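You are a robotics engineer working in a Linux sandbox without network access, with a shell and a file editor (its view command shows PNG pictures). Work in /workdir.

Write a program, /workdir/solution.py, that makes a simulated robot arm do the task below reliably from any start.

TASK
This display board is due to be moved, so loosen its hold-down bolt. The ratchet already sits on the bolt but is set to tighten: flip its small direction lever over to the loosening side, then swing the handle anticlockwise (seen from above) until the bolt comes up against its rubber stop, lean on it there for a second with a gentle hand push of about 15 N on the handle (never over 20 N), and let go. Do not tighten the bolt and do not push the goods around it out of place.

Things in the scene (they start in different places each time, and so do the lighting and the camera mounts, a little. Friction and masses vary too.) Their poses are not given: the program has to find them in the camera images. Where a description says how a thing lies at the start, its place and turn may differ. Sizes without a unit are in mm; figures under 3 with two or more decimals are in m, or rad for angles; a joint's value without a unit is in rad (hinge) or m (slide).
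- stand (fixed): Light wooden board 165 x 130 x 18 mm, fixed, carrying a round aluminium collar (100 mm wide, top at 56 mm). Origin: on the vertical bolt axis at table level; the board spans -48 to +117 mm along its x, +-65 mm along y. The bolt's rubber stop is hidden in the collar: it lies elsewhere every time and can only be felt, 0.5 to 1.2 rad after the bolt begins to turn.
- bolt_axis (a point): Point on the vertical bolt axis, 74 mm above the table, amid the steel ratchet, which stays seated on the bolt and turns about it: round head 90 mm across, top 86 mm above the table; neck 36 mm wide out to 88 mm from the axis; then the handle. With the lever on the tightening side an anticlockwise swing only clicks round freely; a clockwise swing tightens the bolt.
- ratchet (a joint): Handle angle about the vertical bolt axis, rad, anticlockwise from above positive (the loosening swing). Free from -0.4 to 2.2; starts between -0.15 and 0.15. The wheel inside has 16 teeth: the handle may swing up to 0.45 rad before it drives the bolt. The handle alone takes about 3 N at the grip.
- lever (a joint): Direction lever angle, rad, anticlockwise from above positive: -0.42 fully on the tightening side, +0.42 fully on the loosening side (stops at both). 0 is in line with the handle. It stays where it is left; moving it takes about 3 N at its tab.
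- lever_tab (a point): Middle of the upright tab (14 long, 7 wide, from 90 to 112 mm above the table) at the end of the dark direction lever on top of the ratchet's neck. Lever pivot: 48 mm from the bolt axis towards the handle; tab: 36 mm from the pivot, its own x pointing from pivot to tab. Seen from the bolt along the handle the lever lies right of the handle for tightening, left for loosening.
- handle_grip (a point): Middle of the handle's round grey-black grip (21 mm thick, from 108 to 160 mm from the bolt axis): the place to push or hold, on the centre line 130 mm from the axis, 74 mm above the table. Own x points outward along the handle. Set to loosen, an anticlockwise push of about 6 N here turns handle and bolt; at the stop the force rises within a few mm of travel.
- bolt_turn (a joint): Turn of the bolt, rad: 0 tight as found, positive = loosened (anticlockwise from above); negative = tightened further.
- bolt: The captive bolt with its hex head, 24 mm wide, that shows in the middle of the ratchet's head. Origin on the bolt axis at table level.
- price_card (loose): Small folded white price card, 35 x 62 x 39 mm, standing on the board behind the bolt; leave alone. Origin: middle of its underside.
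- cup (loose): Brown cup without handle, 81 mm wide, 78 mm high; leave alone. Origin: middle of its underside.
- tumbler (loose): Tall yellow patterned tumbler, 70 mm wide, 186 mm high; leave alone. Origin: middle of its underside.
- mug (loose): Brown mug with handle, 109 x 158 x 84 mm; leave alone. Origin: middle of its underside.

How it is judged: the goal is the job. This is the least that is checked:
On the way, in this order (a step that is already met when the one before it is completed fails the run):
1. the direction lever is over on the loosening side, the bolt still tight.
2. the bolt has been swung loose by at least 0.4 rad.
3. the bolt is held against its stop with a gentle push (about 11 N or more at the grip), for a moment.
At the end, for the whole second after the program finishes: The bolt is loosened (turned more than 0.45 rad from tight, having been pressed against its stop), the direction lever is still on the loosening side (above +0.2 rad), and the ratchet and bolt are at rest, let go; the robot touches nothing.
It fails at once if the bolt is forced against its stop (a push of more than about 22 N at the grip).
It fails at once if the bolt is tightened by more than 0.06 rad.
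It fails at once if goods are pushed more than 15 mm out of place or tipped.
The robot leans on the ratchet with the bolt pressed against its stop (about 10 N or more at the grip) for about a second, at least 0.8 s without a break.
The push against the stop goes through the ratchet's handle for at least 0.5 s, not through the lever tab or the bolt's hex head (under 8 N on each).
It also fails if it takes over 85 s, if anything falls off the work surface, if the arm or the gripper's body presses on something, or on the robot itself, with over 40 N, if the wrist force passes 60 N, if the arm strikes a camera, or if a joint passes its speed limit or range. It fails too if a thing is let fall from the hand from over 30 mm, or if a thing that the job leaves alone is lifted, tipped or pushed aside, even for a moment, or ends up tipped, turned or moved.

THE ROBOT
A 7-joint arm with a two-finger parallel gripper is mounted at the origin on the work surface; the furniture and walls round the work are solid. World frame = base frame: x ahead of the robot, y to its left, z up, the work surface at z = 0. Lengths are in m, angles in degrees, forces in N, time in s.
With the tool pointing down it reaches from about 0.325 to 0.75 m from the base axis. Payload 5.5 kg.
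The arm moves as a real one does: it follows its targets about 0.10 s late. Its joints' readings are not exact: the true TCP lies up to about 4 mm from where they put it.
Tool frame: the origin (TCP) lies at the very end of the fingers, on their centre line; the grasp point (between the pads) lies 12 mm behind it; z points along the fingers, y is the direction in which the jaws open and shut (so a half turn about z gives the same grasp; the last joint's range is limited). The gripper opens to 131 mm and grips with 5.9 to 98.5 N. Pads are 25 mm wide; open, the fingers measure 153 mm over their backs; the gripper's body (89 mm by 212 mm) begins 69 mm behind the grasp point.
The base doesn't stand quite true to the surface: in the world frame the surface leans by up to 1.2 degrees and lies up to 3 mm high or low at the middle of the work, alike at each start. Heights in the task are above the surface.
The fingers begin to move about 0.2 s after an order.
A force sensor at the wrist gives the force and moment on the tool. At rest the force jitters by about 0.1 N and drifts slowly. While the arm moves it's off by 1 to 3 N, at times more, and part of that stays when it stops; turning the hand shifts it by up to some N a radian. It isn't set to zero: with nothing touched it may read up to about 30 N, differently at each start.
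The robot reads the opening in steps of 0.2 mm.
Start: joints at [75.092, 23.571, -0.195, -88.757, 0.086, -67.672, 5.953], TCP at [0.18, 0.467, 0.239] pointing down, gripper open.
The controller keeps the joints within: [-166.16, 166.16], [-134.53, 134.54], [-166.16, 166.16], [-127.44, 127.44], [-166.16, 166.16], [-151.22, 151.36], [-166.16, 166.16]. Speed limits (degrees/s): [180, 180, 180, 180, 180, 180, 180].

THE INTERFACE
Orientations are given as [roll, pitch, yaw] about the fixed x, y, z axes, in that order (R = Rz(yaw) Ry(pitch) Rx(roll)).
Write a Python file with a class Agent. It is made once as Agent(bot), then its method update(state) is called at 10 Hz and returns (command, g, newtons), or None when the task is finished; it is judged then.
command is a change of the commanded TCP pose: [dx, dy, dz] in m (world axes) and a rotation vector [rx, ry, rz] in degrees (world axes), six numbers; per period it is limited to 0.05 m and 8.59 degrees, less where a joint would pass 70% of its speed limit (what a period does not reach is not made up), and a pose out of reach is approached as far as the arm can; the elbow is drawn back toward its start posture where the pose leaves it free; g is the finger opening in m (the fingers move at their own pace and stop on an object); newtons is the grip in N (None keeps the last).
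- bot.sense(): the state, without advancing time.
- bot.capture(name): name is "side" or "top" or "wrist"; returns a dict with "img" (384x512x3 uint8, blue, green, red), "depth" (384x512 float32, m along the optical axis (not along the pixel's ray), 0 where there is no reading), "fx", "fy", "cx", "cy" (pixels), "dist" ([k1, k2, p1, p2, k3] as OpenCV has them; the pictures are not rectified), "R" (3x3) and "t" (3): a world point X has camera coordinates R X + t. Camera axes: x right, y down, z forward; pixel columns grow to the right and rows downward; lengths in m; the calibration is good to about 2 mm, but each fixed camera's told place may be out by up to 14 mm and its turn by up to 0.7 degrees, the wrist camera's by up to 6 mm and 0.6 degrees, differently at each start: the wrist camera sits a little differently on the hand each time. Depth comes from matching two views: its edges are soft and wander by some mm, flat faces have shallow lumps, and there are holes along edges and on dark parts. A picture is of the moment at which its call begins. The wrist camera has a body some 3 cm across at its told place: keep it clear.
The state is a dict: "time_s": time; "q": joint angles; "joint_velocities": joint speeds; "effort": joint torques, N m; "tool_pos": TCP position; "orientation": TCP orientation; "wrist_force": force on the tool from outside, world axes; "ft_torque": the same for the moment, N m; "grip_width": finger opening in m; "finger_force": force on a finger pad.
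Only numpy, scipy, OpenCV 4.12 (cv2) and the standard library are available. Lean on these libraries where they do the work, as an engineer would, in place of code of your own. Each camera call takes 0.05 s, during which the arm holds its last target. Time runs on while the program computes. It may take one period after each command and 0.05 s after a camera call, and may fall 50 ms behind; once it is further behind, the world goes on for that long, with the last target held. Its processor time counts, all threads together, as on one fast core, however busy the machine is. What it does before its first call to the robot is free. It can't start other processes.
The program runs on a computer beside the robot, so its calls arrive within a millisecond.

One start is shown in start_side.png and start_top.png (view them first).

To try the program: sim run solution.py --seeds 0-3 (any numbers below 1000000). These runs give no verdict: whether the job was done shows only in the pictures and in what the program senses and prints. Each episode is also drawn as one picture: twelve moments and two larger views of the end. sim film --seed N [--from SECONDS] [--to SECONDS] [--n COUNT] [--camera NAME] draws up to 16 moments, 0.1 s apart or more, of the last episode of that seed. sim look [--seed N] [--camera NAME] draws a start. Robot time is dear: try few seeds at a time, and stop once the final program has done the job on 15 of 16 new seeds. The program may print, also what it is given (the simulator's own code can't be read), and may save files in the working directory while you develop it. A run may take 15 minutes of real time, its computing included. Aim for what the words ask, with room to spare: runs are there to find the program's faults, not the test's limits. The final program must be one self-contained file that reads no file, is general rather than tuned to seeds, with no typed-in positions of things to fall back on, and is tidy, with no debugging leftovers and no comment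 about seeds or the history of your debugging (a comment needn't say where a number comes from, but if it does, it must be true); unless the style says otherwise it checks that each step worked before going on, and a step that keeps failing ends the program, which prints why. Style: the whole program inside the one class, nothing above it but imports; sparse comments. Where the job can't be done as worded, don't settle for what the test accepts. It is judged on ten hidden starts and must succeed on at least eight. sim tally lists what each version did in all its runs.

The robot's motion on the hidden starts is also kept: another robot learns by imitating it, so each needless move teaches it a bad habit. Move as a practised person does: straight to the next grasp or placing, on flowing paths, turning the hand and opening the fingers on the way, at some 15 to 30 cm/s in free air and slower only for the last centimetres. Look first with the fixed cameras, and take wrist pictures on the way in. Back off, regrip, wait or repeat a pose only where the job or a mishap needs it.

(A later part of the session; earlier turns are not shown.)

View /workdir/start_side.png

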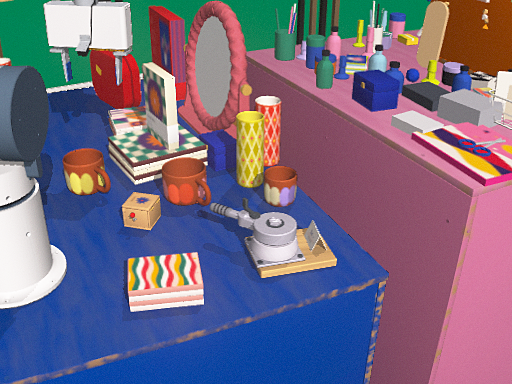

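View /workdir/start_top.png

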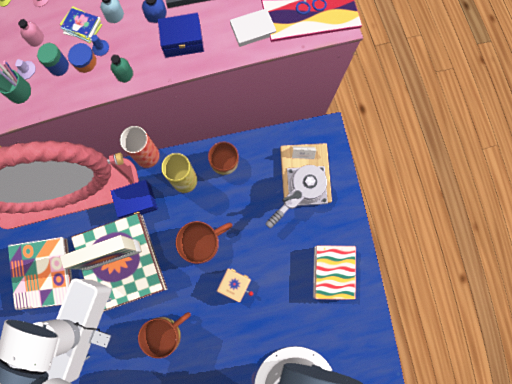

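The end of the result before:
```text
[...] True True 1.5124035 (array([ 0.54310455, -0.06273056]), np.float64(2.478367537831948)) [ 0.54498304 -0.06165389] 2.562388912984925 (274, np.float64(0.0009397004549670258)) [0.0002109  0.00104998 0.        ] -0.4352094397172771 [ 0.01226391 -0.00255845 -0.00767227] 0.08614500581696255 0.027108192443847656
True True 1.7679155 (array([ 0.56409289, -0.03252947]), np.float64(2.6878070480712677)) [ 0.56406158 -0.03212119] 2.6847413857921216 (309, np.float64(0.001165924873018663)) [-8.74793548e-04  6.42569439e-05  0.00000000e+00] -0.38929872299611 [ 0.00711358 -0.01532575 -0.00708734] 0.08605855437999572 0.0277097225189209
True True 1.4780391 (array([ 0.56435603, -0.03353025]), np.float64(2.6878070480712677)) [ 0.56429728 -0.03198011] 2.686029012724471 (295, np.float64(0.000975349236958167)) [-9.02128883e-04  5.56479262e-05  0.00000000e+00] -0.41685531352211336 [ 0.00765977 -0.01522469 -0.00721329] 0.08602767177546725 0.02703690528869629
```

```bash
cd /workdir; cat solution.py dbg.txt > dev.py; sim run dev.py --seeds 0-1; cat > pl.py <<'E'
import pickle,sys,numpy as np,cv2
out=[]
for f in sys.argv[1:]:
  L=pickle.load(open(f,'rb'))['log']
  I=np.full((330,1500,3),255,np.uint8); t=np.array([l['st']['time_s'] for l in L]); X=t*1500/max(20,t[-1])
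  for g in range(-5,21,5): I[260-12*g]=200 if g else 100
  F=np.array([l['st']['wrist_force']-(l['zero'] if l['zero'] is not None else L[0]['st']['wrist_force']) for l in L])
  a=np.array([l['angle']+(l['turn'] or 0) for l in L]); 
  left=np.c_[-np.sin(a),np.cos(a)]; o=np.c_[np.cos(a),np.sin(a)]
  P=np.array([l['st']['tool_pos'] for l in L]); v=np.r_[0,np.linalg.norm(np.diff(P,axis=0),axis=1)/np.diff(t)]
  for y,c in ((-(F[:,:2]*left).sum(1),(0,0,255)),((F[:,:2]*o).sum(1),(0,160,0)),(F[:,2],(255,0,0)),(v*50,(0,0,0))):
    cv2.polylines(I,[np.c_[X,260-12*y].astype(np.int32)],0,c)
  for i in range(1,len(L)):
    if L[i]['ph']!=L[i-1]['ph']: I[:,min(1499,int(X[i]))]=150; cv2.putText(I,L[i]['ph']+' %.1f'%t[i],(int(X[i]),15),0,.4,0)
  cv2.putText(I,f,(0,40),0,.5,0)
  out.append(I)
cv2.imwrite('b.png',np.vstack(out))
E
python3 pl.py r/*
```

View /workdir/b.png

```text
seed 0: ran (22.95 s)
  peaks (forces smoothed over 0.04 s; joint_speed as a share of its limit): {'wrist_N': 19.43, 'joint_speed': 0.2}
  printed:
    0.00 approach cpu 0.080 c [ 0.5587 -0.0651] a 2.548 skew 0 found [1.62, 1.3] q None off 0 lever None surf [ 0.0147 -0.0045 -0.0085]
    2.85 flip_lever cpu 0.042 c [ 0.5455 -0.062 ] a 2.554 skew 0 found [1.74] q (329, np.float64(0.001196731859617231)) off [0.1 1.2 0. ] lever None surf [ 0.012  -0.0029 -0.0078]
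    6.70 swing cpu 0.021 c [ 0.5451 -0.0612] a 2.578 skew 0 found [1.74] q (228, np.float64(0.0009682447741152849)) off [0.1 1.8 0. ] lever 0.36409674991582475 surf [ 0.012  -0.0029 -0.0078]
    Done: bolt loosened to its stop.
    turn 1.381 lean [11.2, 11.5, 12.0, 11.9, 12.1, 12.3, 12.4, 12.4, 12.6, 12.7, 12.6, 12.8, 13.1, 13.0, 13.3, 13.1, 13.3, 13.3, 13.4, 13.4, 13.5, 13.2, 13.6] end [0.1 1.2 0.5]
    r/558_-65.pkl
seed 1: ran (26.65 s)
  peaks (forces smoothed over 0.04 s; joint_speed as a share of its limit): {'wrist_N': 20.76, 'joint_speed': 0.17}
  printed:
    0.00 approach cpu 0.139 c [0.5506 0.0942] a 2.548 skew 0 found [1.7, 1.17] q None off 0 lever None surf [ 0.0141  0.003  -0.0136]
    2.25 flip_lever cpu 0.028 c [0.5579 0.0767] a 2.573 skew 0 found [1.86] q (344, np.float64(0.0013306574455685012)) off [ 1.  -4.5  0. ] lever None surf [ 0.01   -0.0089 -0.0064]
    6.10 swing cpu 0.019 c [0.5619 0.0832] a 2.602 skew 0 found [1.86] q (222, np.float64(0.0012193079280654676)) off [0.9 2.4 0. ] lever 0.36786507018725595 surf [ 0.01   -0.0089 -0.0064]
    Done: bolt loosened to its stop.
    turn 1.73 lean [11.1, 11.3, 11.7, 11.9, 12.3, 12.2, 12.2, 12.3, 12.3, 12.4, 12.7, 12.6, 12.7, 12.8, 13.0, 13.1, 13.0, 13.0, 13.1, 13.4, 13.5, 13.4, 13.5, 13.5, 13.4, 13.7, 13.6, 13.5, 13.7] end [ 0.6 -0.4  0.5]
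    r/550_94.pkl
seed 0 drawn, picture: /workdir/pics/film_13_0.png
seed 1 drawn, picture: /workdir/pics/film_13_1.png
2 run
```

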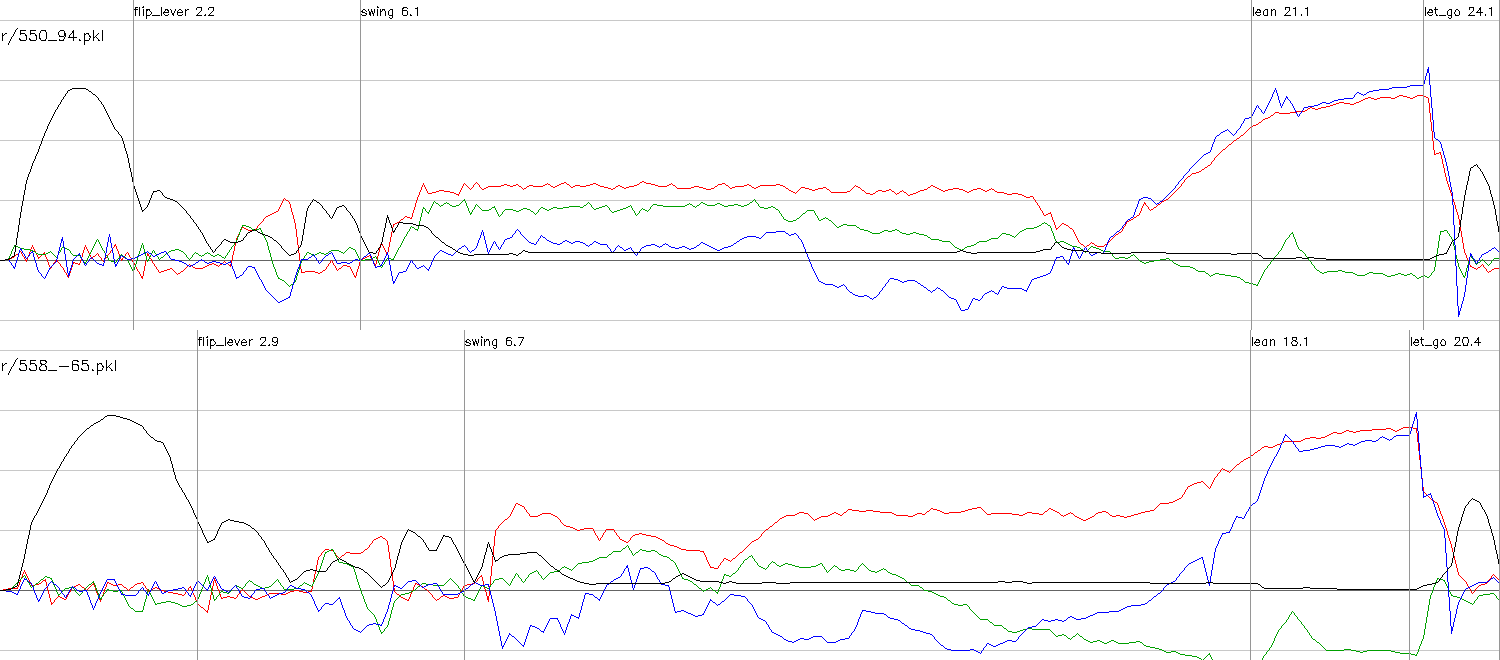

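```bash
cd /workdir; cat > tr.py <<'E'
import pickle,sys,numpy as np
np.set_printoptions(precision=1,suppress=True,linewidth=200)
L=pickle.load(open(sys.argv[1],'rb'))['log']; n=int(sys.argv[2])
for i,l in enumerate(L):
  if i%n or i<20: continue
  a=l['angle']+(l['turn'] or 0); A=np.array([[np.cos(a),np.sin(a),0],[-np.sin(a),np.cos(a),0],[0,0,1]])
  s=l['st']; z=l['zero'] if l['zero'] is not None else 0
  p=s['tool_pos'][:2]-l['centre']
  print(f"{s['time_s']:.1f} {l['ph'][:5]} turn {l['turn'] or 0:.3f} meas {(np.arctan2(p[1],p[0])-l['angle']+np.pi)%(2*np.pi)-np.pi:.3f} z {s['tool_pos'][2]*1e3:.1f}",'err',A@(s['tool_pos']-L[i-1]['pose'][:3])*1e3,'F',A@(s['wrist_force']-z),'M',A@(s['ft_torque']-L[0]['st']['ft_torque'])*10,'ori',s['orientation'][:2],'q',s['q'],f"{s['grip_width']*1e3:.1f} {s['finger_force']:.1f}")
E
python3 tr.py r/550_94.pkl 3; sim film --seed 1 --from 14 --to 24 --n 12 --camera wrist
```

```text
2.1 appro turn 0.000 meas -0.349 z 202.0 err [ 7.   2.8 10.3] F [-4.8  4.6 -3.2] M [-0.3  0.5  0.2] ori [-180.    -0.3] q [ 36.5  34.4 -17.4 -81.8  10.5 -65.1  49.5] 0.5 0.0
2.5 flip_ turn 0.000 meas -0.523 z 178.2 err [ 2.3 -5.1 11.6] F [-0.1 -0.5  0.7] M [-1.1  0.2  0.2] ori [-179.6   -0.2] q [ 32.8  36.6 -15.  -81.6  10.1 -62.7  50.4] 0.5 0.0
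2.8 flip_ turn 0.000 meas -0.480 z 146.9 err [-0.6 -2.6  9.8] F [0.4 0.8 0.7] M [-0.5 -0.2  0.2] ori [-179.9   -0. ] q [ 30.5  38.  -12.9 -84.3   9.3 -58.6  49.3] 0.5 0.0
3.1 flip_ turn 0.000 meas -0.429 z 119.3 err [-1.  -1.   7.4] F [ 0.6  0.9 -0.2] M [-0.4 -0.5  0.1] ori [-180.    0.] q [ 29.2  39.  -11.2 -87.3   8.6 -54.5  48.1] 0.5 0.0
3.4 flip_ turn 0.000 meas -0.423 z 101.3 err [-0.8 -0.   3. ] F [0.3 0.7 0.1] M [-0.5 -0.3  0.2] ori [180.   0.] q [ 28.3  39.9  -9.8 -88.8   7.9 -52.   48.3] 0.5 0.0
3.7 flip_ turn 0.000 meas -0.415 z 95.4 err [-0.6 -1.4 -0.5] F [ 0.4  0.5 -0.2] M [-0.7 -0.4  0.3] ori [179.9   0.1] q [ 27.7  40.   -8.7 -89.5   7.2 -51.2  49.1] 0.5 0.0
4.0 flip_ turn 0.000 meas -0.329 z 94.3 err [-0.6 -3.8 -1.1] F [ 1.6 -1.7 -1.6] M [-5.8 -2.4  0.1] ori [179.9   0.1] q [ 26.8  39.2  -8.1 -91.    6.6 -50.3  49.1] 0.5 1.0
4.3 flip_ turn 0.000 meas -0.184 z 96.1 err [-0.7 -4.7 -0.1] F [ 2.4 -2.5 -0.6] M [-7.1 -5.2 -0.1] ori [-180.    0.] q [ 25.8  37.9  -7.7 -93.1   6.2 -49.4  48.4] 0.5 1.4
4.6 flip_ turn 0.000 meas -0.041 z 97.3 err [-1.6 -3.4  0.2] F [-0.2 -3.9 -3.1] M [-11.    0.2   0.6] ori [-179.9   -0.1] q [ 24.9  36.8  -7.4 -94.9   5.9 -48.6  47.7] 0.5 2.1
4.9 flip_ turn 0.000 meas 0.020 z 98.1 err [-3.5 -0.4  0.2] F [-2.2 -4.8 -3.2] M [-13.6   5.6   0.8] ori [-179.9   -0.1] q [ 24.3  36.2  -7.  -95.8   5.5 -48.2  47.5] 0.5 2.6
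5.2 flip_ turn 0.000 meas -0.045 z 100.2 err [-9.1  6.7 -0.2] F [0.6 0.9 0.1] M [-0.3 -0.4  0.2] ori [180.   -0.1] q [ 25.3  35.7  -6.6 -96.2   5.  -48.4  49.5] 0.5 0.0
5.5 flip_ turn 0.000 meas -0.186 z 98.2 err [-5.7  2.7  6.1] F [0.4 0.8 0.3] M [-0.8 -0.4  0.2] ori [-179.9   -0. ] q [ 28.1  35.5  -6.1 -96.8   4.8 -47.9  52.5] 0.5 0.0
5.8 flip_ turn 0.000 meas -0.216 z 79.5 err [-3.5 -0.1  7.9] F [ 0.5  0.5 -0.2] M [-0.5 -0.5  0.2] ori [-179.9   -0.1] q [ 29.4  36.8  -5.6 -98.3   4.7 -45.   54.1] 0.5 0.0
6.1 swing turn -0.046 meas -0.175 z 61.5 err [-1.4  0.1  1.9] F [0. 0. 0.] M [-0.5 -0.3  0.2] ori [179.9  -0. ] q [ 29.6  38.2  -5.2 -99.6   4.7 -42.5  54.6] 0.5 0.0
6.5 swing turn 0.077 meas -0.164 z 57.5 err [-0.2 -7.2 -2.2] F [-0.6 -1.4 -0.4] M [-1.9 -0.2  0.2] ori [179.9   0.1] q [  29.5   38.3   -4.8 -100.2    4.5  -41.8   53.8] 0.5 0.0
6.8 swing turn 0.215 meas -0.029 z 56.9 err [ 0.6 -7.8 -2.8] F [ 1.  -3.2 -1. ] M [-8.  -3.5 -0.4] ori [179.9   0.3] q [  27.6   36.5   -3.3 -103.7    3.2  -40.2   46.2] 0.5 1.4
7.0 swing turn 0.347 meas 0.106 z 57.1 err [ 0.7 -8.3 -2.7] F [ 2.5 -5.1 -0.7] M [-12.5  -7.4  -0.9] ori [179.9   0.3] q [  25.3   34.9   -1.9 -106.7    2.   -38.7   38. ] 0.5 2.3
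7.3 swing turn 0.420 meas 0.219 z 57.2 err [ 1.7 -5.9 -2.6] F [ 4.9 -5.6  0.3] M [-15.  -10.5  -1.2] ori [180.    0.4] q [  23.3   33.7   -0.9 -108.8    1.2  -37.8   30.9] 0.5 2.9
7.7 swing turn 0.454 meas 0.275 z 57.2 err [ 2.2 -4.2 -2.7] F [ 4.5 -5.7  0.3] M [-14.9 -11.4  -1.2] ori [180.    0.4] q [  22.4   33.3   -0.7 -109.6    1.   -37.4   27.1] 0.5 2.9
8.0 swing turn 0.481 meas 0.296 z 57.2 err [ 1.9 -4.9 -2.7] F [ 3.8 -5.9  0.6] M [-14.8 -10.3  -1.2] ori [-180.     0.4] q [  22.1   33.2   -0.7 -109.9    1.   -37.3   24.9] 0.5 3.0
8.2 swing turn 0.509 meas 0.317 z 57.1 err [ 1.7 -5.8 -2.8] F [ 4.1 -6.1  0.5] M [-15.  -10.   -1.2] ori [-180.     0.4] q [  21.8   33.1   -0.7 -110.1    1.   -37.1   22.8] 0.5 3.0
8.6 swing turn 0.537 meas 0.339 z 57.0 err [ 1.5 -6.6 -2.9] F [ 4.2 -6.3  1.7] M [-14.9 -10.4  -1.3] ori [-180.     0.4] q [  21.5   33.    -0.7 -110.3    1.   -37.    20.7] 0.5 2.9
8.8 swing turn 0.564 meas 0.364 z 57.0 err [ 1.5 -7.  -3. ] F [ 4.3 -5.9  2. ] M [-15.  -11.   -1.3] ori [-179.9    0.5] q [  21.1   33.    -0.8 -110.5    1.1  -36.9   18.6] 0.5 3.0
9.2 swing turn 0.592 meas 0.392 z 56.9 err [ 1.5 -7.  -3.1] F [ 4.4 -6.1  2.1] M [-15.  -11.2  -1.3] ori [-179.9    0.5] q [  20.8   32.9   -0.9 -110.7    1.2  -36.9   16.5] 0.5 3.0
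9.4 swing turn 0.620 meas 0.419 z 56.9 err [ 1.4 -6.9 -3.1] F [ 4.3 -6.3  1.3] M [-15.1 -10.8  -1.4] ori [-179.9    0.5] q [  20.4   32.8   -1.  -110.9    1.2  -36.8   14.4] 0.5 3.0
9.8 swing turn 0.647 meas 0.447 z 56.9 err [ 1.4 -6.9 -3.1] F [ 4.5 -6.2  1.5] M [-15.2 -11.1  -1.4] ori [-179.9    0.5] q [  20.1   32.8   -1.1 -111.     1.3  -36.7   12.3] 0.5 3.0
10.1 swing turn 0.675 meas 0.475 z 56.9 err [ 1.4 -6.9 -3.2] F [ 4.2 -6.4  1.5] M [-15.3 -11.4  -1.4] ori [-179.9    0.5] q [  19.7   32.7   -1.2 -111.1    1.4  -36.7   10.2] 0.5 3.0
10.3 swing turn 0.703 meas 0.502 z 57.0 err [ 1.  -6.9 -3.2] F [ 3.9 -5.9  0.7] M [-15.1  -9.9  -1.4] ori [-179.9    0.5] q [  19.3   32.7   -1.2 -111.2    1.5  -36.6    8.1] 0.5 2.9
10.7 swing turn 0.730 meas 0.530 z 57.0 err [ 1.3 -6.9 -3.2] F [ 4.5 -6.1  1.1] M [-15.2 -11.4  -1.5] ori [-179.9    0.6] q [  18.9   32.7   -1.3 -111.3    1.5  -36.6    6. ] 0.5 3.0
10.9 swing turn 0.758 meas 0.558 z 57.0 err [ 1.1 -6.9 -3.2] F [ 4.1 -6.4  1.2] M [-15.2 -10.6  -1.4] ori [-179.9    0.6] q [  18.4   32.6   -1.4 -111.4    1.6  -36.6    3.9] 0.5 3.0
11.2 swing turn 0.786 meas 0.586 z 57.0 err [ 1.2 -6.8 -3.2] F [ 4.4 -6.1  1.4] M [-15.2 -11.4  -1.4] ori [-179.8    0.6] q [  18.    32.6   -1.4 -111.4    1.6  -36.6    1.8] 0.5 3.0
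11.6 swing turn 0.814 meas 0.614 z 57.0 err [ 1.1 -6.8 -3.2] F [ 4.4 -6.   1.1] M [-15.2 -11.2  -1.4] ori [-179.8    0.6] q [  17.6   32.6   -1.5 -111.4    1.6  -36.6   -0.3] 0.5 3.0
11.8 swing turn 0.841 meas 0.641 z 57.0 err [ 1.1 -6.8 -3.3] F [ 4.8 -6.1  1.5] M [-15.2 -11.1  -1.5] ori [-179.8    0.6] q [  17.1   32.6   -1.5 -111.4    1.7  -36.6   -2.3] 0.5 3.0
12.2 swing turn 0.869 meas 0.669 z 57.1 err [ 1.  -6.8 -3.3] F [ 4.7 -6.3  0.8] M [-15.4 -11.6  -1.5] ori [-179.8    0.6] q [  16.6   32.6   -1.5 -111.4    1.7  -36.6   -4.4] 0.5 3.0
12.4 swing turn 0.897 meas 0.697 z 57.1 err [ 1.1 -6.8 -3.3] F [ 4.6 -6.1  1.5] M [-15.3 -11.4  -1.4] ori [-179.8    0.6] q [  16.2   32.6   -1.6 -111.4    1.7  -36.6   -6.5] 0.5 3.0
12.8 swing turn 0.924 meas 0.725 z 57.1 err [ 1.3 -6.8 -3.3] F [ 5.1 -6.   2. ] M [-15.3 -11.5  -1.5] ori [-179.7    0.6] q [  15.7   32.6   -1.6 -111.4    1.7  -36.6   -8.6] 0.5 3.0
13.1 swing turn 0.952 meas 0.752 z 57.1 err [ 1.5 -6.9 -3.3] F [ 4.5 -6.2  2.3] M [-15.  -10.7  -1.4] ori [-179.7    0.6] q [  15.2   32.6   -1.6 -111.4    1.7  -36.6  -10.6] 0.5 3.0
13.3 swing turn 0.980 meas 0.779 z 57.2 err [ 1.7 -7.  -3.3] F [ 3.2 -5.8  2.1] M [-14.6  -8.8  -1.4] ori [-179.7    0.6] q [  14.7   32.6   -1.6 -111.4    1.7  -36.6  -12.7] 0.5 3.0
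13.7 swing turn 1.007 meas 0.807 z 57.3 err [ 1.8 -7.  -3.2] F [ 4.1 -5.9  0.4] M [-15.1 -10.7  -1.4] ori [-179.7    0.5] q [  14.2   32.6   -1.6 -111.4    1.7  -36.6  -14.8] 0.5 3.0
13.9 swing turn 1.035 meas 0.834 z 57.7 err [ 1.3 -7.  -2.9] F [ 3.5 -6.1 -2. ] M [-14.9  -8.1  -1.3] ori [-179.7    0.4] q [  13.8   32.6   -1.6 -111.3    1.7  -36.6  -16.8] 0.5 2.9
14.2 swing turn 1.063 meas 0.863 z 58.3 err [ 0.7 -6.8 -2.4] F [ 2.9 -5.6 -2.1] M [-14.9  -6.9  -1.2] ori [-179.7    0.4] q [  13.3   32.6   -1.6 -111.1    1.7  -36.7  -18.8] 0.5 2.8
14.6 swing turn 1.090 meas 0.891 z 58.9 err [ 0.3 -6.5 -1.8] F [ 2.5 -6.  -3. ] M [-14.8  -6.1  -1.2] ori [-179.7    0.3] q [  12.8   32.6   -1.6 -110.9    1.7  -36.8  -20.9] 0.5 2.8
14.8 swing turn 1.118 meas 0.921 z 59.6 err [-0.1 -6.2 -1.1] F [ 2.2 -5.8 -2.8] M [-14.8  -5.4  -1.1] ori [-179.7    0.2] q [  12.3   32.6   -1.6 -110.7    1.7  -36.9  -22.9] 0.5 2.8
15.2 swing turn 1.146 meas 0.950 z 59.7 err [-0.  -6.  -1.1] F [ 2.6 -5.4 -1.6] M [-14.7  -5.7  -1.1] ori [-179.7    0.2] q [  11.8   32.7   -1.6 -110.5    1.7  -37.1  -24.9] 0.5 2.9
15.4 swing turn 1.174 meas 0.979 z 59.8 err [ 0.2 -5.8 -1. ] F [ 2.3 -5.5 -1.7] M [-14.6  -5.2  -1.1] ori [-179.7    0.2] q [  11.3   32.8   -1.6 -110.3    1.7  -37.2  -26.9] 0.5 2.9
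15.8 swing turn 1.201 meas 1.008 z 59.8 err [ 0.3 -5.7 -1. ] F [ 1.7 -6.2 -2.7] M [-15.1  -4.4  -1.1] ori [-179.7    0.2] q [  10.8   32.9   -1.6 -110.     1.7  -37.3  -28.8] 0.5 3.0
16.1 swing turn 1.229 meas 1.038 z 59.9 err [ 0.5 -5.5 -1. ] F [ 1.5 -5.9 -3.1] M [-15.3  -3.2  -1. ] ori [-179.7    0.1] q [  10.3   33.1   -1.6 -109.8    1.7  -37.5  -30.8] 0.5 3.0
16.4 swing turn 1.257 meas 1.069 z 60.0 err [ 0.7 -5.1 -1. ] F [ 1.1 -5.7 -4.1] M [-15.   -2.1  -1. ] ori [-179.7    0.1] q [   9.8   33.2   -1.6 -109.5    1.6  -37.6  -32.8] 0.5 2.9
16.6 swing turn 1.284 meas 1.095 z 60.0 err [ 0.8 -5.3 -1. ] F [ 1.5 -5.7 -2.8] M [-15.1  -3.7  -1. ] ori [-179.7    0.2] q [   9.3   33.3   -1.5 -109.2    1.6  -37.8  -34.7] 0.5 2.9
16.9 swing turn 1.312 meas 1.123 z 60.0 err [ 0.9 -5.4 -1. ] F [ 2.2 -5.6 -2.2] M [-14.7  -4.8  -1. ] ori [-179.7    0.2] q [   8.8   33.4   -1.4 -108.9    1.5  -38.   -36.6] 0.5 2.9
17.2 swing turn 1.340 meas 1.151 z 60.1 err [ 1.1 -5.4 -1. ] F [ 2.4 -5.4 -2.4] M [-14.2  -5.8  -1. ] ori [-179.7    0.2] q [   8.3   33.6   -1.3 -108.5    1.4  -38.2  -38.5] 0.5 2.8
17.6 swing turn 1.367 meas 1.180 z 60.2 err [ 1.1 -5.1 -1. ] F [ 2.8 -4.6 -1.5] M [-11.5  -7.1  -0.9] ori [-179.7    0.2] q [   7.9   33.7   -1.2 -108.2    1.2  -38.4  -40.4] 0.5 2.1
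17.9 swing turn 1.395 meas 1.227 z 61.1 err [-0.3 -2.3 -0.1] F [ 1.4 -2.5  0.2] M [-8.  -5.1 -0.8] ori [-179.9    0. ] q [   7.3   33.9   -1.1 -107.6    1.   -38.6  -42.4] 0.5 1.6
18.1 swing turn 1.423 meas 1.269 z 61.4 err [-0.6 -0.4  0.2] F [ 1.1 -2.5  1. ] M [-7.1 -3.  -0.6] ori [180.  -0.] q [   6.7   34.1   -1.  -107.     0.9  -38.9  -44.3] 0.5 1.4
18.4 swing turn 1.450 meas 1.300 z 61.6 err [-0.7  0.1  0.3] F [ 1.1 -1.5  0.4] M [-4.2 -2.8 -0.4] ori [180.  -0.] q [   6.2   34.3   -0.9 -106.6    0.8  -39.1  -46.2] 0.5 0.9
18.8 swing turn 1.478 meas 1.325 z 61.6 err [-0.6 -0.2  0.3] F [ 0.7 -1.5  1.8] M [-5.3 -1.8 -0.4] ori [180.  -0.] q [   5.8   34.5   -0.7 -106.2    0.7  -39.4  -48. ] 0.5 1.1
19.1 swing turn 1.506 meas 1.351 z 61.6 err [-0.5 -0.5  0.2] F [ 0.1 -3.2  3.3] M [-8.6 -1.  -0.5] ori [-180.    0.] q [   5.4   34.6   -0.6 -105.8    0.5  -39.6  -49.8] 0.5 2.0
19.4 swing turn 1.534 meas 1.378 z 61.7 err [-0.4 -0.6  0.2] F [-0.3 -4.8  5.2] M [-12.2  -0.2  -0.5] ori [-180.    0.] q [   4.9   34.8   -0.4 -105.3    0.4  -39.9  -51.6] 0.5 2.8
19.6 swing turn 1.561 meas 1.407 z 61.7 err [-0.3 -0.4  0.2] F [ 0.  -4.8  5. ] M [-12.2  -0.1  -0.5] ori [-180.    0.] q [   4.5   35.    -0.3 -104.9    0.3  -40.2  -53.4] 0.5 2.8
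19.9 swing turn 1.589 meas 1.432 z 61.7 err [-0.3 -0.8  0.2] F [-0.5 -6.1  6.6] M [-15.3   0.7  -0.4] ori [-179.9    0. ] q [   4.1   35.2   -0.1 -104.4    0.2  -40.5  -55.2] 0.5 3.6
20.2 swing turn 1.617 meas 1.457 z 61.7 err [-0.2 -1.2  0.2] F [-1.  -7.3  8.3] M [-18.    1.3  -0.5] ori [-179.9    0. ] q [   3.7   35.4    0.  -103.9    0.   -40.8  -56.9] 0.5 4.3
20.6 swing turn 1.644 meas 1.481 z 61.8 err [-0.2 -1.6  0.1] F [-1.1 -8.6 10.2] M [-20.9   2.1  -0.6] ori [-179.8    0. ] q [   3.3   35.6    0.2 -103.5   -0.1  -41.1  -58.7] 0.5 5.0
20.9 swing turn 1.672 meas 1.505 z 61.7 err [-0.2 -2.2 -0. ] F [-1.4 -9.9 10.4] M [-23.7   3.   -0.7] ori [-179.8    0.1] q [   3.    35.8    0.4 -103.    -0.2  -41.4  -60.4] 0.5 5.6
21.1 lean turn 1.693 meas 1.530 z 61.7 err [-0.1 -2.6 -0. ] F [ -2.  -11.1  11.9] M [-26.7   3.7  -0.7] ori [-179.7    0.1] q [   2.6   36.     0.5 -102.5   -0.4  -41.8  -62.1] 0.5 6.4
21.4 lean turn 1.699 meas 1.541 z 61.5 err [ 0.  -2.  -0.2] F [ -0.3 -11.9  13.1] M [-28.3  -0.2  -0.9] ori [-179.7    0.1] q [   2.5   36.2    0.6 -102.2   -0.4  -42.   -63.1] 0.5 6.7
21.8 lean turn 1.704 meas 1.545 z 61.2 err [ 0.  -2.1 -0.5] F [  1.7 -12.2  13.7] M [-29.2  -5.1  -1.2] ori [-179.6    0.2] q [   2.5   36.3    0.5 -102.    -0.4  -42.1  -63.6] 0.5 6.9
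22.1 lean turn 1.709 meas 1.552 z 61.0 err [ 0.  -1.9 -0.7] F [  0.6 -12.4  12.7] M [-29.9  -2.1  -1.1] ori [-179.6    0.1] q [   2.5   36.5    0.4 -101.8   -0.3  -42.2  -64.1] 0.5 7.1
22.4 lean turn 1.713 meas 1.559 z 61.1 err [ 0.1 -1.6 -0.7] F [ -1.1 -12.7  13.2] M [-30.4   1.9  -1. ] ori [-179.6    0.1] q [   2.5   36.6    0.3 -101.6   -0.1  -42.3  -64.5] 0.5 7.2
22.6 lean turn 1.717 meas 1.562 z 61.1 err [ 0.1 -1.6 -0.7] F [ -0.9 -13.1  13.4] M [-30.8   1.4  -1. ] ori [-179.6    0.1] q [   2.6   36.7    0.1 -101.4    0.   -42.3  -64.9] 0.5 7.3
22.9 lean turn 1.721 meas 1.566 z 61.1 err [ 0.1 -1.7 -0.7] F [ -1.3 -13.1  13.9] M [-31.3   1.5  -0.9] ori [-179.6    0.1] q [   2.6   36.7   -0.  -101.3    0.2  -42.4  -65.3] 0.5 7.4
23.2 lean turn 1.724 meas 1.569 z 61.1 err [ 0.1 -1.7 -0.7] F [ -1.1 -13.4  14.1] M [-31.6   1.6  -1. ] ori [-179.6    0.1] q [   2.7   36.8   -0.2 -101.1    0.3  -42.5  -65.6] 0.5 7.5
23.6 lean turn 1.726 meas 1.571 z 61.1 err [ 0.1 -1.8 -0.7] F [ -1.3 -13.4  14.4] M [-32.    1.7  -0.9] ori [-179.6    0.1] q [   2.8   36.9   -0.3 -101.     0.4  -42.5  -65.9] 0.5 7.6
23.9 lean turn 1.729 meas 1.573 z 61.1 err [ 0.1 -1.8 -0.7] F [ -1.2 -13.5  14.5] M [-32.2   1.7  -1. ] ori [-179.6    0.1] q [   2.8   37.    -0.4 -100.9    0.5  -42.6  -66.1] 0.5 7.7
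24.1 let_g turn 1.730 meas 1.576 z 61.0 err [ 0.2 -1.2  0.1] F [ -1.5 -13.5  16. ] M [-31.9   2.3  -0.9] ori [-179.6    0.1] q [   2.9   37.    -0.5 -100.8    0.6  -42.6  -66.4] 0.5 7.7
24.4 let_g turn 1.730 meas 1.568 z 59.3 err [ 0.8  4.7 -0.4] F [ 2.4 -6.7  8.1] M [-17.3  -5.2  -0.2] ori [-179.8    0.1] q [   3.7   37.3   -1.4 -100.9    1.2  -42.   -64.8] 0.5 4.1
24.8 let_g turn 1.730 meas 1.499 z 71.0 err [  0.4   2.4 -16.4] F [-1.5 -0.7 -3. ] M [-4.1  1.1 -0.2] ori [-179.6    0.2] q [   5.1   36.    -2.6 -101.2    2.3  -43.3  -61.8] 0.5 0.6
25.1 let_g turn 1.730 meas 1.470 z 116.5 err [  0.6   2.  -12.8] F [0.1 0.4 0.5] M [-0.2  0.  -0.2] ori [180.    0.1] q [  6.2  31.5  -3.6 -99.8   2.4 -48.8 -59.5] 0.5 0.0
25.4 end turn 1.730 meas 1.458 z 141.4 err [-0.4  1.1 -0.1] F [0.1 0.7 0.5] M [-0.2  0.  -0.1] ori [180.   -0.1] q [  6.5  29.2  -3.8 -98.5   2.4 -52.2 -58.6] 0.5 0.0
picture: /workdir/pics/part_0_1.png
```

View /workdir/pics/part_0_1.png

```bash
cd /workdir; python3 tr.py r/558_-65.pkl 4 | cut -c1-135
```

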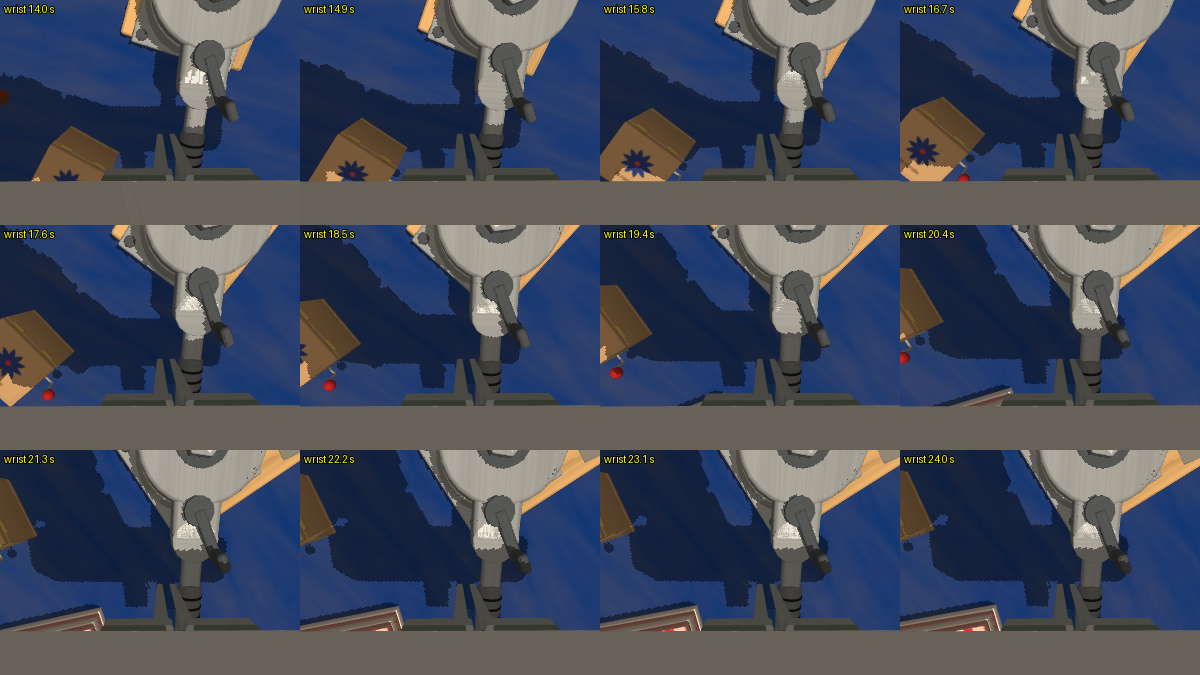

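```text
2.0 appro turn 0.000 meas -0.372 z 235.4 err [22.4 -7.6  4.4] F [ -0.8  -9.  -12.3] M [ 1.4 -0.6  0.7] ori [-179.7   -0.2] q [ 39.9  23
2.5 appro turn 0.000 meas -0.368 z 222.4 err [13.4 -1.1  7.5] F [  0.1  -8.1 -12.6] M [ 1.8 -0.5  0.9] ori [-179.9   -0.4] q [ 27.1  29
2.9 flip_ turn 0.000 meas -0.496 z 198.4 err [5.1 1.8 9.4] F [-0.9  1.2  0.8] M [ 1.9 -0.4  1. ] ori [-179.9   -0.1] q [ 18.8  33.2 -18
3.3 flip_ turn 0.000 meas -0.533 z 160.7 err [-4.8 -1.3 10.8] F [-0.3  0.6 -0.2] M [ 1.4 -1.   1.1] ori [-179.9   -0.1] q [ 16.1  35.3 
3.7 flip_ turn 0.000 meas -0.426 z 120.4 err [-3.4  0.4  8. ] F [0.4 0.8 0. ] M [ 1.6 -1.4  1.1] ori [-180.   -0.] q [ 16.1  36.3 -13.1
4.1 flip_ turn 0.000 meas -0.428 z 99.4 err [-0.4 -0.5  1.2] F [ 0.1  0.4 -0.2] M [ 1.3 -1.1  1.1] ori [180.   0.] q [ 15.1  37.4 -11.3
4.5 flip_ turn 0.000 meas -0.356 z 94.0 err [ 0.3 -2.5 -2.3] F [ 0.3  0.1 -0.4] M [ 1.2 -1.2  1. ] ori [179.8   0.2] q [ 13.8  37.2 -10
4.9 flip_ turn 0.000 meas -0.181 z 96.8 err [-0.8 -4.5 -0.1] F [ 2.3 -2.6 -0.6] M [-5.5 -6.8  0.7] ori [180.   0.] q [ 12.   35.7  -9.4
5.3 flip_ turn 0.000 meas -0.004 z 98.4 err [-2.1 -2.4  0.4] F [-1.6 -3.5 -2.9] M [-7.6  2.3  1.5] ori [-179.9   -0.1] q [ 10.3  34.6  
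5.7 flip_ turn 0.000 meas 0.015 z 100.3 err [-8.4  6.8 -0.4] F [-1.   0.1  0.4] M [-0.   0.8  1.1] ori [180.   -0.1] q [  10.3   33.8  
6.1 flip_ turn 0.000 meas -0.186 z 97.9 err [-6.   2.7  5. ] F [ 0.6 -0.3  0.2] M [ 1.2 -1.5  1.1] ori [-180.   -0.] q [  14.3   33.   
6.5 flip_ turn 0.000 meas -0.212 z 73.1 err [-3.2 -0.1  6.7] F [ 0.9  0.7 -0.4] M [ 1.3 -1.4  1.1] ori [180.   -0.1] q [  15.8   34.6  
7.0 swing turn 0.031 meas -0.209 z 59.0 err [ 0.7 -7.2 -1.5] F [ 0.4 -1.2  0.4] M [ 0.2 -1.7  1. ] ori [180.    0.2] q [  15.7   35.6  
7.3 swing turn 0.215 meas -0.026 z 58.0 err [ 0.4 -7.4 -2.4] F [ 0.4 -6.2 -3.6] M [-12.8  -3.5   0.7] ori [-180.     0.3] q [  12.4   3
7.8 swing turn 0.378 meas 0.157 z 58.0 err [ 0.8 -6.8 -2.3] F [ 1.6 -6.1 -3.1] M [-12.9  -3.7   0.4] ori [-179.9    0.4] q [   8.3   32
8.2 swing turn 0.444 meas 0.270 z 58.1 err [ 1.8 -3.3 -2.2] F [ 1.9 -5.4 -3.7] M [-12.1  -5.    0.4] ori [-179.9    0.4] q [   5.8   31
8.6 swing turn 0.481 meas 0.309 z 58.1 err [ 1.9 -3.2 -2.3] F [ 2.4 -5.1 -0.4] M [-10.7  -7.1   0.1] ori [-179.9    0.4] q [   5.1   31
8.9 swing turn 0.518 meas 0.341 z 58.0 err [ 1.9 -3.9 -2.4] F [ 3.2 -4.2  1.1] M [-9.2 -9.1 -0. ] ori [-179.9    0.5] q [   4.5   31.2 
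9.3 swing turn 0.555 meas 0.373 z 57.8 err [ 1.7 -4.5 -2.5] F [ 3.2 -4.5  1.9] M [-8.8 -9.7 -0.1] ori [-179.8    0.5] q [   4.    31.2 
9.8 swing turn 0.592 meas 0.413 z 58.0 err [ 0.9 -4.  -2.3] F [ 2.2 -3.7 -1.9] M [-7.5 -6.2  0.1] ori [-179.9    0.4] q [   3.3   31.2 
10.2 swing turn 0.629 meas 0.470 z 60.1 err [-0.1 -1.1 -0.2] F [-0.2 -3.2 -2. ] M [-5.4 -1.5  0.4] ori [-180.     0.1] q [   2.6   31. 
10.6 swing turn 0.666 meas 0.509 z 60.6 err [-0.7 -0.7  0.2] F [ 1.1 -2.4 -0.4] M [-4.2 -4.8  0.3] ori [180.  -0.] q [   2.    31.    -
10.9 swing turn 0.703 meas 0.543 z 60.9 err [-1.3 -1.   0.6] F [ 2.  -4.3 -2.3] M [-9.2 -6.9  0.2] ori [-180.    -0.1] q [   1.4   31. 
11.3 swing turn 0.740 meas 0.578 z 61.3 err [-1.5 -1.2  0.9] F [ 2.2 -6.2 -4.2] M [-13.6  -6.2   0.1] ori [-180.    -0.1] q [   0.7   3
11.8 swing turn 0.777 meas 0.616 z 61.9 err [-1.7 -1.1  1.5] F [ 1.9 -5.8 -3.9] M [-13.8  -6.3   0. ] ori [-180.    -0.2] q [   0.    3
12.2 swing turn 0.814 meas 0.654 z 62.5 err [-1.9 -0.9  2.1] F [ 1.6 -6.2 -4.2] M [-13.9  -6.    0. ] ori [180.   -0.2] q [  -0.6   31.
12.6 swing turn 0.850 meas 0.693 z 62.8 err [-1.9 -0.6  2.3] F [ 1.7 -6.7 -1.8] M [-13.9  -5.8   0. ] ori [180.   -0.3] q [  -1.3   31.
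12.9 swing turn 0.887 meas 0.732 z 62.8 err [-1.8 -0.3  2.4] F [ 1.2 -6.2 -2.5] M [-14.   -4.2   0.1] ori [179.9  -0.3] q [  -2.    31.
13.3 swing turn 0.924 meas 0.771 z 62.9 err [-1.7 -0.   2.4] F [-0.  -6.3 -3.5] M [-14.   -2.2   0.3] ori [179.9  -0.3] q [  -2.7   31.
13.8 swing turn 0.961 meas 0.811 z 63.0 err [-1.6  0.3  2.5] F [-1.1 -6.5 -5. ] M [-14.    0.8   0.6] ori [179.9  -0.3] q [  -3.3   31.
14.2 swing turn 0.998 meas 0.851 z 63.1 err [-1.4  0.7  2.6] F [-2.4 -6.8 -5.3] M [-14.1   3.4   0.8] ori [179.9  -0.4] q [  -4.    31.
14.6 swing turn 1.035 meas 0.892 z 63.4 err [-1.2  1.1  2.8] F [-3.5 -6.4 -4.2] M [-14.2   5.8   1.1] ori [179.8  -0.4] q [  -4.7   31.
14.9 swing turn 1.072 meas 0.930 z 63.5 err [-1.   1.3  2.9] F [-3.3 -6.4 -3.1] M [-14.2   6.2   1.2] ori [179.8  -0.4] q [  -5.3   32.
15.3 swing turn 1.109 meas 0.968 z 63.6 err [-0.9  1.3  3. ] F [-3.7 -6.1 -2.6] M [-14.1   6.9   1.1] ori [179.8  -0.4] q [  -6.    32.
15.8 swing turn 1.146 meas 1.005 z 63.6 err [-0.8  1.3  3. ] F [-4.4 -6.  -2.2] M [-14.    7.8   1.1] ori [179.8  -0.4] q [  -6.6   32.
16.1 swing turn 1.183 meas 1.041 z 63.7 err [-0.7  1.3  3. ] F [-4.5 -6.2 -1.8] M [-13.9   8.4   1.1] ori [179.8  -0.3] q [  -7.3   32.
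16.6 swing turn 1.220 meas 1.078 z 63.7 err [-0.5  1.3  3. ] F [-4.7 -6.5 -1.2] M [-13.8   9.2   1.1] ori [179.7  -0.3] q [  -7.9   32.
16.9 swing turn 1.257 meas 1.112 z 63.8 err [-0.5  0.9  3. ] F [-5.1 -7.3  0.7] M [-16.7  10.6   1.1] ori [179.8  -0.3] q [  -8.5   33.
17.4 swing turn 1.294 meas 1.146 z 63.8 err [-0.4  0.5  3. ] F [-5.8 -9.   2.7] M [-20.   12.2   0.9] ori [179.8  -0.3] q [  -9.1   33.
17.8 swing turn 1.330 meas 1.181 z 63.8 err [-0.3  0.2  3. ] F [-6.5 -9.8  4.8] M [-21.3  13.6   0.9] ori [179.8  -0.3] q [  -9.6   33.
18.1 lean turn 1.353 meas 1.214 z 63.9 err [-0.2  0.5  3. ] F [ -7.1 -11.5   7.4] M [-25.4  15.2   0.7] ori [179.9  -0.3] q [ -10.2   3
18.6 lean turn 1.361 meas 1.221 z 63.8 err [-0.1  0.4  2.9] F [ -2.7 -12.3  12.9] M [-26.6   4.2  -0.1] ori [179.9  -0.1] q [ -10.2   3
18.9 lean turn 1.367 meas 1.230 z 63.6 err [0.  0.8 2.7] F [ -4.  -12.7  11.7] M [-27.5   7.1   0.1] ori [180.   -0.1] q [ -10.2   34.1
19.4 lean turn 1.372 meas 1.238 z 63.6 err [0.1 1.1 2.7] F [ -5.  -13.   11.9] M [-28.4  10.    0.3] ori [179.9  -0.2] q [ -10.1   34.2
19.8 lean turn 1.376 meas 1.241 z 63.6 err [0.1 1.  2.7] F [ -5.1 -13.3  12.5] M [-28.8  10.1   0.3] ori [180.   -0.2] q [ -10.    34.3
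20.1 lean turn 1.380 meas 1.245 z 63.7 err [0.1 1.  2.7] F [ -5.2 -13.2  12.9] M [-29.2  10.2   0.3] ori [180.   -0.2] q [  -9.9   34.5
20.6 let_g turn 1.381 meas 1.247 z 63.0 err [0.8 3.1 4.6] F [-4.  -8.2  7.7] M [-17.5   7.8   0.4] ori [180.   -0.1] q [  -9.7   34.6  
20.9 let_g turn 1.381 meas 1.189 z 63.9 err [ 1.3  5.6 -9.6] F [-0.5 -3.7 -3.6] M [-7.9  0.3  0.3] ori [-180.    0.] q [  -7.9   34.6  
21.4 let_g turn 1.381 meas 1.118 z 116.6 err [  0.6   1.5 -11.9] F [-0.4 -0.4  0.7] M [-0.1 -0.6  0.1] ori [180.   -0.1] q [  -5.9   29
```

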